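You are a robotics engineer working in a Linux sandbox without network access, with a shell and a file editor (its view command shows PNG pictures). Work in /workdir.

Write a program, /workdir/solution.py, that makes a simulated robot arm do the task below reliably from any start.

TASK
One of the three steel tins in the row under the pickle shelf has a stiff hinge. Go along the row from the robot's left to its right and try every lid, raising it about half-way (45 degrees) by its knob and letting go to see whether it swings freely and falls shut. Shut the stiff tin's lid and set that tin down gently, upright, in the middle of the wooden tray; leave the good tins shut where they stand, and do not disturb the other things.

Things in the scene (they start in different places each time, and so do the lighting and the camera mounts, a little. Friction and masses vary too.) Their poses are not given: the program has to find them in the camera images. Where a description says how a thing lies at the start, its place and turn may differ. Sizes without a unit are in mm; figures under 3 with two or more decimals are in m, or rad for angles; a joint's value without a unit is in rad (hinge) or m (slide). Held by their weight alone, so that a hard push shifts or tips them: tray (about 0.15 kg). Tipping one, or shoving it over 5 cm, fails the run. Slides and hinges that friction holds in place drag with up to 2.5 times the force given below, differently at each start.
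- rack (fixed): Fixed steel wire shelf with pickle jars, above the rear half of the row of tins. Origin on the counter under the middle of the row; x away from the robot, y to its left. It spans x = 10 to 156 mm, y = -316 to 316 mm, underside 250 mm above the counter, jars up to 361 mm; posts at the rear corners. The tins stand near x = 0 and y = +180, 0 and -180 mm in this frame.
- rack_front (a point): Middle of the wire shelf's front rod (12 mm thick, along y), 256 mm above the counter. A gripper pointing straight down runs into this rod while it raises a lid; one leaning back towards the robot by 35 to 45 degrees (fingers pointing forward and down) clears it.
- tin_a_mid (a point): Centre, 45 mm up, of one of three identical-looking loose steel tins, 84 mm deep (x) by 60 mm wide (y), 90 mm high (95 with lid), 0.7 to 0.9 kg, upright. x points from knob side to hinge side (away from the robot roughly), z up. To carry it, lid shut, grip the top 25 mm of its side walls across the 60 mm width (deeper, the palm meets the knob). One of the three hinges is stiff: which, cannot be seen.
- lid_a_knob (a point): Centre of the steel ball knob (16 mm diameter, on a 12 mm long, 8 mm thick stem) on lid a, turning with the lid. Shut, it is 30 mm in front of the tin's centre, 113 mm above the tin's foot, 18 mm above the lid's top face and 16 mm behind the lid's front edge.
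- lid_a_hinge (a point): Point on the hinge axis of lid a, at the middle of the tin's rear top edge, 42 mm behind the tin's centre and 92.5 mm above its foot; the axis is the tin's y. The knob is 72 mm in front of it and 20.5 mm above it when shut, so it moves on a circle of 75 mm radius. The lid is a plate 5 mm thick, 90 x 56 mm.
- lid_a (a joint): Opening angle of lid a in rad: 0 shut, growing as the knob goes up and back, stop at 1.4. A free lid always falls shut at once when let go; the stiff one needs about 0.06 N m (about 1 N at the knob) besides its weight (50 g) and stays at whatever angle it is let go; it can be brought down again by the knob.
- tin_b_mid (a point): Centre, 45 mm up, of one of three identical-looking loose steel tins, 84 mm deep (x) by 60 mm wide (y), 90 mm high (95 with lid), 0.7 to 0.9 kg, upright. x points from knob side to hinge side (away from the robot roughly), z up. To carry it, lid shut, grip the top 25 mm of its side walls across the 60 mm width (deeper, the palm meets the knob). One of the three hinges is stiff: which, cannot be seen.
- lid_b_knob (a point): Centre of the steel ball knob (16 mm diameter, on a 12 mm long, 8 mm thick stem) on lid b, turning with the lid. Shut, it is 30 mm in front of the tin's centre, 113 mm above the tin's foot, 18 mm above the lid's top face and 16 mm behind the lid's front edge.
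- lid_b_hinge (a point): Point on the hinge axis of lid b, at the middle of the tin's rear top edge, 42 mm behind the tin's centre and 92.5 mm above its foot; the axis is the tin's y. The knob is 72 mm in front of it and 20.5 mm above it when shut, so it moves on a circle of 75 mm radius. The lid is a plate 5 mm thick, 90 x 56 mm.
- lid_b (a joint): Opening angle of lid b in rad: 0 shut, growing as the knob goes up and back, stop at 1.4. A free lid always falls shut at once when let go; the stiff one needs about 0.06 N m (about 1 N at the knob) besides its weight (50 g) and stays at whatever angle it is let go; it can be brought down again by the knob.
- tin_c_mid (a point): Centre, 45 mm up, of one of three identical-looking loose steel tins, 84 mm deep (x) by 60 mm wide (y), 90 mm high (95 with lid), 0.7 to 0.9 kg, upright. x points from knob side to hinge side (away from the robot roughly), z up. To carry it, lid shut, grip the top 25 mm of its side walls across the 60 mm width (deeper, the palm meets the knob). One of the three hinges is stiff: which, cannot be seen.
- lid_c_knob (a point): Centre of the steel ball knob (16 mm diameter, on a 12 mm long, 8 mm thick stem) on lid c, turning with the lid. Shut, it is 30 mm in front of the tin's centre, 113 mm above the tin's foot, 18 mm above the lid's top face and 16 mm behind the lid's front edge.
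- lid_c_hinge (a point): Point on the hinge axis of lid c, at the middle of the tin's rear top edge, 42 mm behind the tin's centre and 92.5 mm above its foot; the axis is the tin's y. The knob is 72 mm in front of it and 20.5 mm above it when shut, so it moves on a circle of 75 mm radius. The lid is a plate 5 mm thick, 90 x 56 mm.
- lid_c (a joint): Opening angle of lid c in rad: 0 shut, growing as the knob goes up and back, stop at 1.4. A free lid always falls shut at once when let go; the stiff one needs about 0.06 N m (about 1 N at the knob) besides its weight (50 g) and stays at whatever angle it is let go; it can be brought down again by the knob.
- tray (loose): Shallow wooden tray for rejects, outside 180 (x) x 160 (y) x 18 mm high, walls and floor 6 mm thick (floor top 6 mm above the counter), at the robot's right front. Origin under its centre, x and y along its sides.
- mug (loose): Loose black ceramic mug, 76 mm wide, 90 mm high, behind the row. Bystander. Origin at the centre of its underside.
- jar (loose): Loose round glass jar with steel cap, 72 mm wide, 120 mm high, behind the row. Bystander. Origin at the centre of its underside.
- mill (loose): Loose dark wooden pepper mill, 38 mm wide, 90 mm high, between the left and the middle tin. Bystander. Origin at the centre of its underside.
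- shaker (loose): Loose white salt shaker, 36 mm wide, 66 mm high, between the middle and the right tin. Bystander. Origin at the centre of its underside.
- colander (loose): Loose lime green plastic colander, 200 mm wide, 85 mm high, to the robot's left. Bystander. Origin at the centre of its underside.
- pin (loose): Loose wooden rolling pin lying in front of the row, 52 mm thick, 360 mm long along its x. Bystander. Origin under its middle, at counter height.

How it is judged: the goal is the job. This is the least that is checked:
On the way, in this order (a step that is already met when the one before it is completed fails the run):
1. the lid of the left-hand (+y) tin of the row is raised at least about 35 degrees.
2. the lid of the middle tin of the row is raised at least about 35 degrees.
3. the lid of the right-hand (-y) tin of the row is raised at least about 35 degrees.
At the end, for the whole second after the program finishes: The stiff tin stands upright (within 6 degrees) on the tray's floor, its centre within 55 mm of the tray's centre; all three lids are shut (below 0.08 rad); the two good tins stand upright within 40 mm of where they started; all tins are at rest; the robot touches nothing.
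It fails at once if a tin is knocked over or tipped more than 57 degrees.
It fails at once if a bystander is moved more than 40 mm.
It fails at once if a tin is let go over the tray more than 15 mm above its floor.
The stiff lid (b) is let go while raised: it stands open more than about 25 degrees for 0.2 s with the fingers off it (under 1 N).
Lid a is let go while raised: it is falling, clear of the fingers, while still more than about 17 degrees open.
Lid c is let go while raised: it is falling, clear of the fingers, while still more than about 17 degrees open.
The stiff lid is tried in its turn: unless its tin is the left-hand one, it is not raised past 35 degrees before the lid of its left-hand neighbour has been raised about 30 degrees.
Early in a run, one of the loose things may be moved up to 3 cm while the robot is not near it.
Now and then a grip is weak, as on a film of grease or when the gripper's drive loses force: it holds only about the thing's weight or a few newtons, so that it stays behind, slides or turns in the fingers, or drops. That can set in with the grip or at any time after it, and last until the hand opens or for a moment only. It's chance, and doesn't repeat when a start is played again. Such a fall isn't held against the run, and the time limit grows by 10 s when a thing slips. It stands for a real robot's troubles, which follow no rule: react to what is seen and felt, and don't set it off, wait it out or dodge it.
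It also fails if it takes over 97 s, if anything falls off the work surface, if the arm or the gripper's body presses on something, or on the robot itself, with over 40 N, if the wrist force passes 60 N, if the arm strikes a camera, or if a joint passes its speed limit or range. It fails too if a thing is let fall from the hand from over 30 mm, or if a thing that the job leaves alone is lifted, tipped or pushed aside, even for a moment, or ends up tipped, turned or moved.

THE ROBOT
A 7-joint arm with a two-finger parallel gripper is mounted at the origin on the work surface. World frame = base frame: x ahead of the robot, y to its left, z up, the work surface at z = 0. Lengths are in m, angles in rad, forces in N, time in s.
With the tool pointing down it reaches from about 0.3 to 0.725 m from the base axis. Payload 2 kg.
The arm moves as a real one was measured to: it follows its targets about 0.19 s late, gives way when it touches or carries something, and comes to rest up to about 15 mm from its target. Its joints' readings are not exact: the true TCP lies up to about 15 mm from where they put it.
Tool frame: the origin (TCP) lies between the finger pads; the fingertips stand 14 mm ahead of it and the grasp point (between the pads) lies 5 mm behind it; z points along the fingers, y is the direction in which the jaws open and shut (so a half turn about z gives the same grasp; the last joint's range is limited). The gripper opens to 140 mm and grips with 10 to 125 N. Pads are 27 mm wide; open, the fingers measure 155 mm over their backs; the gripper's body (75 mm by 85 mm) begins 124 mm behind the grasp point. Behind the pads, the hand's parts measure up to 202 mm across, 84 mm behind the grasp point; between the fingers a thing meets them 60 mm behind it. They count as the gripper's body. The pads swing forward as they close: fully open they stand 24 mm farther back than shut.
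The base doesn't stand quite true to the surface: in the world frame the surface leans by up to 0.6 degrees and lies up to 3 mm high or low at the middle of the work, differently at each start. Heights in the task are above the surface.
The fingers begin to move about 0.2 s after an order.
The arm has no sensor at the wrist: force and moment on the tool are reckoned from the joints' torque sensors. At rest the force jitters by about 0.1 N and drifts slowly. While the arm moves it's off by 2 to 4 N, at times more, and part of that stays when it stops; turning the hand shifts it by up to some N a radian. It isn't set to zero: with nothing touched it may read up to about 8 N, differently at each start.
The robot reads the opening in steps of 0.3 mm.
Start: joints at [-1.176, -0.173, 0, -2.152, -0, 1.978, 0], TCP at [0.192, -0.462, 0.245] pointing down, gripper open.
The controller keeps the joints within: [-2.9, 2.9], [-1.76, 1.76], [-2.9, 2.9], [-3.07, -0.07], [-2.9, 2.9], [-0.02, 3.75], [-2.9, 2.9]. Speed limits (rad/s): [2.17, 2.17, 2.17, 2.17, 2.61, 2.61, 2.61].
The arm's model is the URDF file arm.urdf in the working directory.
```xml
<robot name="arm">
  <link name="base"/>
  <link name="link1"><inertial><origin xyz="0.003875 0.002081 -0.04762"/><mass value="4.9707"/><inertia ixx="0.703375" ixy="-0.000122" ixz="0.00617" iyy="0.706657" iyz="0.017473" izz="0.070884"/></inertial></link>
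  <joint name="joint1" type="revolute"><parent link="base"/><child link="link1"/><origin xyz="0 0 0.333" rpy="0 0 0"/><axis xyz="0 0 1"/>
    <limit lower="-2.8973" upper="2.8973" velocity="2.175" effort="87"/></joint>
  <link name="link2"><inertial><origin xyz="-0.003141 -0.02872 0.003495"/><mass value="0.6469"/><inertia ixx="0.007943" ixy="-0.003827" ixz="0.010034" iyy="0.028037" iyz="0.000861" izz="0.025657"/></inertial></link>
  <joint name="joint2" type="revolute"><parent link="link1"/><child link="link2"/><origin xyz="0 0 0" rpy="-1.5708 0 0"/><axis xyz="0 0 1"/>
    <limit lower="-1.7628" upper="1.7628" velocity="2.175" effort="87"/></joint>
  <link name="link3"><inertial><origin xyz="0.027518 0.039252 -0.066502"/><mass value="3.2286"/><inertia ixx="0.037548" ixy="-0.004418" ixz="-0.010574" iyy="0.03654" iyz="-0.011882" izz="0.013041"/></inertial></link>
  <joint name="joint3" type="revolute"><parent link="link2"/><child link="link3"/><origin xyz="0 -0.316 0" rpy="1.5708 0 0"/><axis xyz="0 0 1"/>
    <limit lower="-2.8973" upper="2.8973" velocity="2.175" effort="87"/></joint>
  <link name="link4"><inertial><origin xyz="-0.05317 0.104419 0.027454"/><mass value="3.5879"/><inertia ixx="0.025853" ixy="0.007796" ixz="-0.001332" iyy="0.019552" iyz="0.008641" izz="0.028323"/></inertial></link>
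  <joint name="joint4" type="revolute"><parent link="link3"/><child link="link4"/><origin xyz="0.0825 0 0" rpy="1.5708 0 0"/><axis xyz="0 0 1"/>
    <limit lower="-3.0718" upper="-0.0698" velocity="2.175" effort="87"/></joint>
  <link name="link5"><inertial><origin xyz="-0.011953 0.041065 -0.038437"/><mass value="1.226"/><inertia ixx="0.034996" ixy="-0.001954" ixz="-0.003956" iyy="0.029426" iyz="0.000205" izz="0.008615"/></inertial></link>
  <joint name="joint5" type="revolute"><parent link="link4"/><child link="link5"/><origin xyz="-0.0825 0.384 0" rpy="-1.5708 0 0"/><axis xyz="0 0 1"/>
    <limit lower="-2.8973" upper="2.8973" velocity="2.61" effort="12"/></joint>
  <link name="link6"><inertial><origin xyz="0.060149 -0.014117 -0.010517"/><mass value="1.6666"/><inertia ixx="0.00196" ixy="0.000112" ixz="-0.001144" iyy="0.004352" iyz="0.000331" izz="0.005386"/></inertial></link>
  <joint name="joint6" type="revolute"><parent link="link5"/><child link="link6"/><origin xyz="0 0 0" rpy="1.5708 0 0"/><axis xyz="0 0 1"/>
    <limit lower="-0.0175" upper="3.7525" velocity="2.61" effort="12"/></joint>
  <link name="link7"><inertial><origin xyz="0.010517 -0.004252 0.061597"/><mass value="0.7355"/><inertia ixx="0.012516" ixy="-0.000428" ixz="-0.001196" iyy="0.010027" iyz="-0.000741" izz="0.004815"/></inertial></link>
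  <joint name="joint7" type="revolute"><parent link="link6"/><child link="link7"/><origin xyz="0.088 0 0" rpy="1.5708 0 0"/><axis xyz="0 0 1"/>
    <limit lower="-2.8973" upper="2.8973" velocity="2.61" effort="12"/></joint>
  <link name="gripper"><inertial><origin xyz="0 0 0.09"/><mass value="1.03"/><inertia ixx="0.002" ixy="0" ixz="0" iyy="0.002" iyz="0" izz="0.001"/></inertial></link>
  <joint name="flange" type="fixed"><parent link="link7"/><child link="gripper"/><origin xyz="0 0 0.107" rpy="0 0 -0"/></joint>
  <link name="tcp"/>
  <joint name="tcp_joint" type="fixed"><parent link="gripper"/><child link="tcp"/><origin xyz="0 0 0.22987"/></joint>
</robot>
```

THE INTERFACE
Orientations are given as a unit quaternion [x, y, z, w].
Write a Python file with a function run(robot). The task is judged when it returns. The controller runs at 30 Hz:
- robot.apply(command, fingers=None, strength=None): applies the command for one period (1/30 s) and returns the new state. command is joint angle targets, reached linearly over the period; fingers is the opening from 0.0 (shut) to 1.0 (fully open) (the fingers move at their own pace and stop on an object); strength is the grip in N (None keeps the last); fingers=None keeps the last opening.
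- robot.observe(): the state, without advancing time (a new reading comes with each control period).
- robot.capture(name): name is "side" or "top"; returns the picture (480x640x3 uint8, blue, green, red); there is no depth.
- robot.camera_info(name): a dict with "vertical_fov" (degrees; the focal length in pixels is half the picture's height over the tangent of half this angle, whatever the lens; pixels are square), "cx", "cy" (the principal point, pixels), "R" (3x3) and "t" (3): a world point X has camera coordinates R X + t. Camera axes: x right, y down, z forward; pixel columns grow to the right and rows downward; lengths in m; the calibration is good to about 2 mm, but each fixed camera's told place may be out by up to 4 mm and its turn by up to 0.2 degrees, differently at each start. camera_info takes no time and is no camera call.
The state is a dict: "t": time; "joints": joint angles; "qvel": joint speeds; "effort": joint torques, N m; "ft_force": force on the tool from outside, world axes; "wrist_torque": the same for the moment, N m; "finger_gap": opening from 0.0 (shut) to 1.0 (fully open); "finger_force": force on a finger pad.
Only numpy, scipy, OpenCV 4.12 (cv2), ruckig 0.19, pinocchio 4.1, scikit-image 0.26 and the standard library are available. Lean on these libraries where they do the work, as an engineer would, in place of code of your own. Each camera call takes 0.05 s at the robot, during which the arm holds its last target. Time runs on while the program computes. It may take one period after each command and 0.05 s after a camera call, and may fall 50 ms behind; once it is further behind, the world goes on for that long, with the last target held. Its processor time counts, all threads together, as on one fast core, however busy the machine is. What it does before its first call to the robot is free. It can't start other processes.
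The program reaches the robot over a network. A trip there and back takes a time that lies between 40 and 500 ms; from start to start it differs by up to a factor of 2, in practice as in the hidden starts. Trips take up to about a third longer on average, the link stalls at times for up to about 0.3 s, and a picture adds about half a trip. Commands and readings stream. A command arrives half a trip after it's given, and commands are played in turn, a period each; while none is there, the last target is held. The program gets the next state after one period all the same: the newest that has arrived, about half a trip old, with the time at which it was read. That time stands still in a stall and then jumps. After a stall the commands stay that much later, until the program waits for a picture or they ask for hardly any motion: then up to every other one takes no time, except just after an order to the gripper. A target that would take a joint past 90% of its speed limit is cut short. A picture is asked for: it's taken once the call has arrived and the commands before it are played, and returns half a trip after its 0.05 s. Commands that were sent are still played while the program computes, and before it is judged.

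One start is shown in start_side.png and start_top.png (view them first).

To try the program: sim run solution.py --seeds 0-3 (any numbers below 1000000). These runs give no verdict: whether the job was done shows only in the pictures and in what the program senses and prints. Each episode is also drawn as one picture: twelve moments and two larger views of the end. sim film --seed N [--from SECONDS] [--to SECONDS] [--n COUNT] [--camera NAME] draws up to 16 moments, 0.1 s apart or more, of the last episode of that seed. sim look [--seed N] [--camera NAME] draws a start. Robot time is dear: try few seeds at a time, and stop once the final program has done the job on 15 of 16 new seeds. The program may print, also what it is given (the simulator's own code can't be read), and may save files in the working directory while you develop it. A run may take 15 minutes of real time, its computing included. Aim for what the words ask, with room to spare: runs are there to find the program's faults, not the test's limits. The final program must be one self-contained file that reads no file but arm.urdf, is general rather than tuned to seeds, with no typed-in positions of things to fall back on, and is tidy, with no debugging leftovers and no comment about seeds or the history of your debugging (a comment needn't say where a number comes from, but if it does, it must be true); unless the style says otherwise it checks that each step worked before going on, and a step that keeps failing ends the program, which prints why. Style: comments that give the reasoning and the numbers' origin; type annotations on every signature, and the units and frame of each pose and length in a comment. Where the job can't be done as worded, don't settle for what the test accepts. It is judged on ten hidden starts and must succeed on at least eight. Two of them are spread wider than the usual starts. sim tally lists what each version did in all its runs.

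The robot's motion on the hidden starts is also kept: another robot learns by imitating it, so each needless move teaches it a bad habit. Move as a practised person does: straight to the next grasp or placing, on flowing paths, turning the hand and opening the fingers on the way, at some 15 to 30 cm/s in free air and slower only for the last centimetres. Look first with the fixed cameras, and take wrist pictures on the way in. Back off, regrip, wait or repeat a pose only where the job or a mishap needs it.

View /workdir/start_side.png

View /workdir/start_top.png

```bash
cd /workdir; ls -la; cat arm.urdf | head -50; sim --help; nproc; python -V
```

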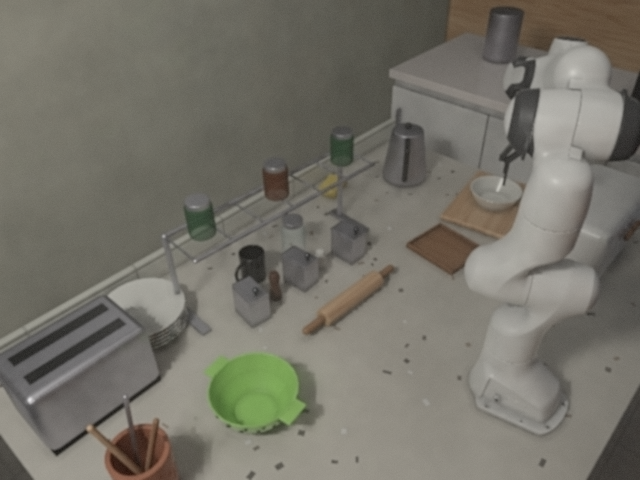

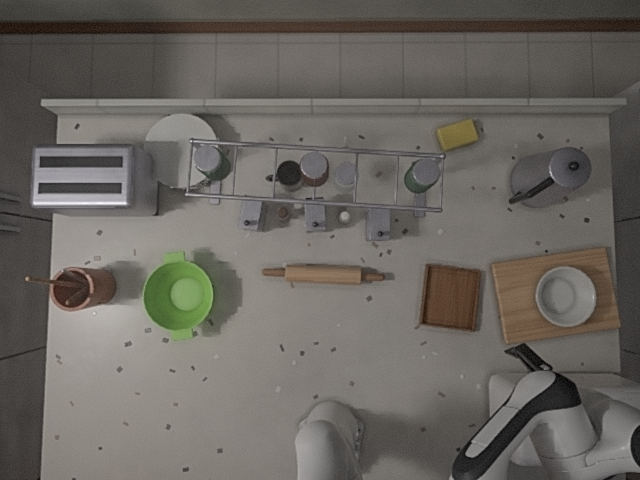

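```text
total 776
drwxr-xr-x  3 agent agent   4096 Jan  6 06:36 .
drwxr-xr-x 23 root  root    4096 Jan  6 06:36 ..
-rw-r--r--  1 agent agent   3564 Jan  1  1970 arm.urdf
drwxr-xr-x  2 agent agent   4096 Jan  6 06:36 pics
-rw-r--r--  1 agent agent 362994 Jan  1  1970 start_side.png
-rw-r--r--  1 agent agent 409631 Jan  1  1970 start_top.png
<robot name="arm">
  <link name="base"/>
  <link name="link1"><inertial><origin xyz="0.003875 0.002081 -0.04762"/><mass value="4.9707"/><inertia ixx="0.703375" ixy="-0.000122" ixz="0.00617" iyy="0.706657" iyz="0.017473" izz="0.070884"/></inertial></link>
  <joint name="joint1" type="revolute"><parent link="base"/><child link="link1"/><origin xyz="0 0 0.333" rpy="0 0 0"/><axis xyz="0 0 1"/>
    <limit lower="-2.8973" upper="2.8973" velocity="2.175" effort="87"/></joint>
  <link name="link2"><inertial><origin xyz="-0.003141 -0.02872 0.003495"/><mass value="0.6469"/><inertia ixx="0.007943" ixy="-0.003827" ixz="0.010034" iyy="0.028037" iyz="0.000861" izz="0.025657"/></inertial></link>
  <joint name="joint2" type="revolute"><parent link="link1"/><child link="link2"/><origin xyz="0 0 0" rpy="-1.5708 0 0"/><axis xyz="0 0 1"/>
    <limit lower="-1.7628" upper="1.7628" velocity="2.175" effort="87"/></joint>
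  <link name="link3"><inertial><origin xyz="0.027518 0.039252 -0.066502"/><mass value="3.2286"/><inertia ixx="0.037548" ixy="-0.004418" ixz="-0.010574" iyy="0.03654" iyz="-0.011882" izz="0.013041"/></inertial></link>
  <joint name="joint3" type="revolute"><parent link="link2"/><child link="link3"/><origin xyz="0 -0.316 0" rpy="1.5708 0 0"/><axis xyz="0 0 1"/>
    <limit lower="-2.8973" upper="2.8973" velocity="2.175" effort="87"/></joint>
  <link name="link4"><inertial><origin xyz="-0.05317 0.104419 0.027454"/><mass value="3.5879"/><inertia ixx="0.025853" ixy="0.007796" ixz="-0.001332" iyy="0.019552" iyz="0.008641" izz="0.028323"/></inertial></link>
  <joint name="joint4" type="revolute"><parent link="link3"/><child link="link4"/><origin xyz="0.0825 0 0" rpy="1.5708 0 0"/><axis xyz="0 0 1"/>
    <limit lower="-3.0718" upper="-0.0698" velocity="2.175" effort="87"/></joint>
  <link name="link5"><inertial><origin xyz="-0.011953 0.041065 -0.038437"/><mass value="1.226"/><inertia ixx="0.034996" ixy="-0.001954" ixz="-0.003956" iyy="0.029426" iyz="0.000205" izz="0.008615"/></inertial></link>
  <joint name="joint5" type="revolute"><parent link="link4"/><child link="link5"/><origin xyz="-0.0825 0.384 0" rpy="-1.5708 0 0"/><axis xyz="0 0 1"/>
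    <limit lower="-2.8973" upper="2.8973" velocity="2.61" effort="12"/></joint>
  <link name="link6"><inertial><origin xyz="0.060149 -0.014117 -0.010517"/><mass value="1.6666"/><inertia ixx="0.00196" ixy="0.000112" ixz="-0.001144" iyy="0.004352" iyz="0.000331" izz="0.005386"/></inertial></link>
  <joint name="joint6" type="revolute"><parent link="link5"/><child link="link6"/><origin xyz="0 0 0" rpy="1.5708 0 0"/><axis xyz="0 0 1"/>
    <limit lower="-0.0175" upper="3.7525" velocity="2.61" effort="12"/></joint>
  <link name="link7"><inertial><origin xyz="0.010517 -0.004252 0.061597"/><mass value="0.7355"/><inertia ixx="0.012516" ixy="-0.000428" ixz="-0.001196" iyy="0.010027" iyz="-0.000741" izz="0.004815"/></inertial></link>
  <joint name="joint7" type="revolute"><parent link="link6"/><child link="link7"/><origin xyz="0.088 0 0" rpy="1.5708 0 0"/><axis xyz="0 0 1"/>
    <limit lower="-2.8973" upper="2.8973" velocity="2.61" effort="12"/></joint>
  <link name="gripper"><inertial><origin xyz="0 0 0.09"/><mass value="1.03"/><inertia ixx="0.002" ixy="0" ixz="0" iyy="0.002" iyz="0" izz="0.001"/></inertial></link>
  <joint name="flange" type="fixed"><parent link="link7"/><child link="gripper"/><origin xyz="0 0 0.107" rpy="0 0 -0"/></joint>
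  <link name="tcp"/>
  <joint name="tcp_joint" type="fixed"><parent link="gripper"/><child link="tcp"/><origin xyz="0 0 0.22987"/></joint>
</robot>usage: sim [-h] {run,look,film,tally} ...

positional arguments:
  {run,look,film,tally}

options:
  -h, --help            show this help message and exit
4
Python 3.13.15
```

```bash
cd /workdir; sim run --help; sim look --help; sim film --help; sim tally --help; ls pics; python -c "import matplotlib; print(matplotlib.__version__)"; pip list 2>/dev/null
```

```bash
cd /workdir; python -c "
import cv2
a=cv2.imread('start_top.png');b=cv2.imread('start_side.png')
cv2.imwrite('/tmp/a.png',cv2.resize(a[130:340,220:500],None,fx=5,fy=5,interpolation=cv2.INTER_CUBIC))
cv2.imwrite('/tmp/b.png',cv2.resize(b[170:350,210:490],None,fx=5,fy=5,interpolation=cv2.INTER_CUBIC))
"
```

View /tmp/a.png

View /tmp/b.png

```text
usage: sim run [-h] [--seeds SEEDS] [--film] program

positional arguments:
  program

options:
  -h, --help     show this help message and exit
  --seeds SEEDS
  --film
usage: sim look [-h] [--seed SEED] [--camera CAMERA]

options:
  -h, --help       show this help message and exit
  --seed SEED
  --camera CAMERA
usage: sim film [-h] [--seed SEED] [--from START] [--to STOP] [--n N]
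                [--camera CAMERA]

options:
  -h, --help       show this help message and exit
  --seed SEED
  --from START
  --to STOP
  --n N
  --camera CAMERA
usage: sim tally [-h] [program]

positional arguments:
  program

options:
  -h, --help  show this help message and exit
Traceback (most recent call last):
  File "<string>", line 1, in <module>
    import matplotlib; print(matplotlib.__version__)
    ^^^^^^^^^^^^^^^^^
ModuleNotFoundError: No module named 'matplotlib'
```

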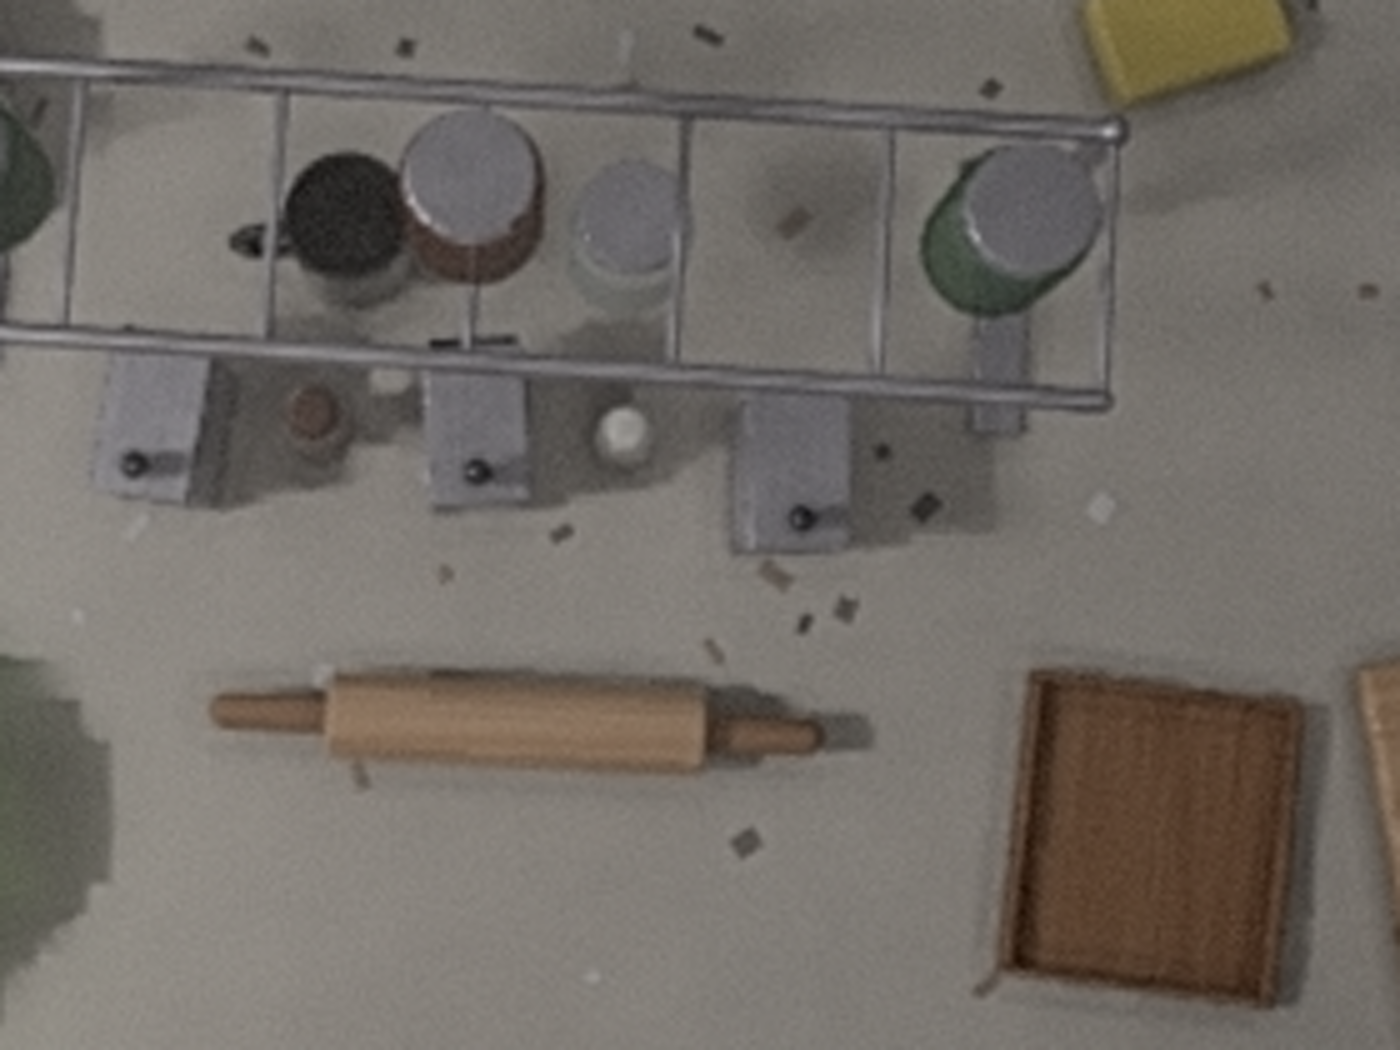

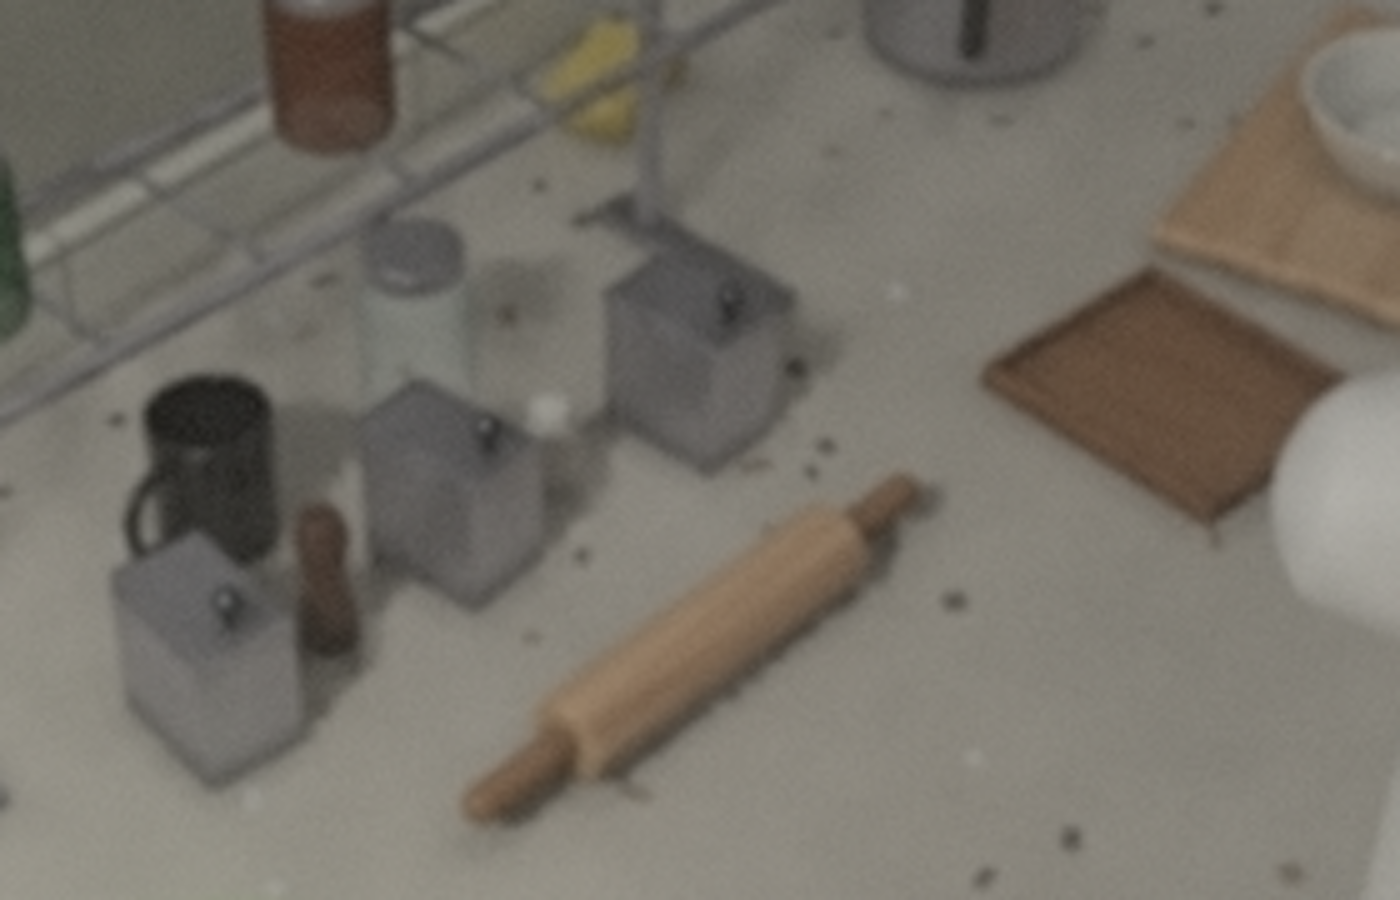

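```bash
cd /workdir; for s in 1 2 3; do sim look --seed $s; done; sim look --seed 1 --camera top;  sim look --seed 1 --camera wrist; ls -la pics
```

```text
picture: /workdir/pics/look_1.png
picture: /workdir/pics/look_2.png
picture: /workdir/pics/look_3.png
picture: /workdir/pics/look_4.png
total 1520
drwxr-xr-x 2 agent agent   4096 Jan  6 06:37 .
drwxr-xr-x 3 agent agent   4096 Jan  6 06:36 ..
-rw-r--r-- 1 agent agent 384527 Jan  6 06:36 look_1.png
-rw-r--r-- 1 agent agent 369162 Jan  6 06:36 look_2.png
-rw-r--r-- 1 agent agent 369845 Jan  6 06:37 look_3.png
-rw-r--r-- 1 agent agent 415655 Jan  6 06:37 look_4.png
refused: cameras: side, top
```

```bash
mkdir -p /workdir/dev /workdir/data; cd /workdir; cat > dev/grab.py <<'E'
import numpy as np, pickle, time, os
def run(robot):
    s=robot.observe()
    d={'state':s}
    for n in ('top','side'):
        d[n+'_info']=robot.camera_info(n)
        d[n]=[]
        for i in range(2):
            d[n].append(robot.capture(n)); print(n, robot.observe()['t'])
    k=len([f for f in os.listdir('data') if f.startswith('grab')])
    import hashlib
    name='data/grab_%s.pkl'%hashlib.md5(d['top'][0].tobytes()).hexdigest()[:6]
    pickle.dump(d,open(name,'wb'))
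    print(name, s, d['top_info'], d['side_info'])
E
time sim run dev/grab.py --seeds 0-1; ls data pics
```

```text
seed 0: ran (1.82 s)
  peaks (forces smoothed over 0.04 s; joint_speed as a share of its limit): {'wrist_N': 0.05, 'joint_speed': 0.0}
  printed:
    top 0.1
    top 0.2333
    side 0.3583
    side 0.4917
    data/grab_39fa2f.pkl {'t': 0.0, 'joints': array([-1.17600217e+00, -1.73666609e-01,  3.81922243e-05, -2.15118011e+00,
           -1.27359288e-07,  1.97847870e+00,  4.01301961e-06]), 'qvel': array([-0.00154563,  0.00011639, -0.00128715,  0.00022225,  0.00092876,
            0.00227252,  0.00010318]), 'effort': array([ -1.57131263, -26.689218  ,  -1.73619525,  25.57659226,
             0.19055777,   3.06105065,   0.09446824]), 'ft_force': array([ 2.23996448,  1.93447352, -3.08901181]), 'wrist_torque': array([ 0.29573749, -0.2347977 ,  0.06673658]), 'finger_force': 0.0, 'finger_gap': 0.9994285714285712} {'vertical_fov': 57.27428701066367, 'cx': 322.2073037531657, 'cy': 236.26098140848165, 'R': array([[-0.00593429, -0.99997719, -0.00322701],
           [-0.99787176,  0.00613129, -0.06491808],
           [ 0.06493639,  0.0028349 , -0.99788538]]), 't': array([0.02144202, 0.53981943, 1.27126914])} {'vertical_fov': 46.223660724406976, 'cx': 323.88717064497877, 'cy': 246.05796449274854, 'R': array([[-0.72945289, -0.68396298,  0.00964972],
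           [-0.42472751,  0.44182746, -0.79018671],
           [ 0.53619495, -0.58050248, -0.61279021]]), 't': array([0.39862714, 0.34624525, 1.30137853])}
seed 1: ran (1.82 s)
  peaks (forces smoothed over 0.04 s; joint_speed as a share of its limit): {'wrist_N': 0.05, 'joint_speed': 0.0}
  printed:
    top 0.1083
    top 0.2333
    side 0.3667
    side 0.4917
    data/grab_424d36.pkl {'t': 0.0, 'joints': array([-1.17599969e+00, -1.73665637e-01,  4.40090705e-07, -2.15118312e+00,
            6.88194062e-07,  1.97848559e+00, -1.04251713e-06]), 'qvel': array([-0.00137964,  0.00019814,  0.00171246,  0.00167635,  0.00075493,
            0.001043  ,  0.00081452]), 'effort': array([  1.0835466 , -25.97014014,   0.99218551,  23.60397345,
             0.79789313,   2.23633413,  -0.04256078]), 'ft_force': array([-0.3669005 , -3.53449397, -0.84214956]), 'wrist_torque': array([-0.02543918,  0.01251487, -0.06414945]), 'finger_force': 0.0, 'finger_gap': 0.9994285714285712} {'vertical_fov': 57.27428701066367, 'cx': 322.2073037531657, 'cy': 236.26098140848165, 'R': array([[-2.02240473e-02, -9.99795458e-01, -1.73273598e-04],
           [-9.97573749e-01,  2.01906530e-02, -6.66254704e-02],
           [ 6.66153412e-02, -1.17458347e-03, -9.97778040e-01]]), 't': array([0.04169105, 0.53843422, 1.29121704])} {'vertical_fov': 46.223660724406976, 'cx': 323.88717064497877, 'cy': 246.05796449274854, 'R': array([[-0.74773647, -0.66389491, -0.01156383],
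           [-0.40414164,  0.46885972, -0.78539168],
           [ 0.52683935, -0.58259258, -0.61889109]]), 't': array([0.41923907, 0.32609933, 1.32294253])}
2 run
data:
grab_39fa2f.pkl
grab_424d36.pkl

pics:
look_1.png
look_2.png
look_3.png
look_4.png

real	0m6.040s
user	0m0.027s
sys	0m0.018s
```

```bash
cd /workdir; mv data/grab_39fa2f.pkl data/s0.pkl; mv data/grab_424d36.pkl data/s1.pkl; sim run dev/grab.py --seeds 2-17 > /tmp/o.txt; python - <<'E'
import re,os
t=open('/tmp/o.txt').read()
for m in re.finditer(r'seed (\d+):.*?top ([\d.]+)\s+top ([\d.]+).*?(data/grab_\w+.pkl)',t,re.S):
    os.rename(m[4],'data/s%s.pkl'%m[1]); print(m[1],m[2],m[3])
import pickle,cv2,numpy as np
for n,sl in (('top',np.s_[110:380,170:530]),('side',np.s_[130:400,170:530])):
  for k in range(2):
    ims=[cv2.resize(pickle.load(open(f'data/s{i}.pkl','rb'))[n][0][sl],None,fx=1.6,fy=1.6,interpolation=cv2.INTER_CUBIC) for i in range(9*k,9*k+9)]
    cv2.imwrite(f'/tmp/{n}{k}.png',np.vstack([np.hstack(ims[i*3:i*3+3]) for i in range(3)]))
E
```

View /tmp/top0.png

View /tmp/top1.png

View /tmp/side0.png

View /tmp/side1.png

```text
2 0.1167 0.275
3 0.1083 0.2417
4 0.125 0.2917
5 0.1167 0.2667
6 0.15 0.35
7 0.125 0.2917
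8 0.1333 0.3
9 0.1167 0.2583
10 0.1417 0.325
11 0.1083 0.25
12 0.1333 0.2917
13 0.1333 0.3
14 0.1167 0.25
15 0.1417 0.325
16 0.1 0.2333
17 0.1333 0.3083
```

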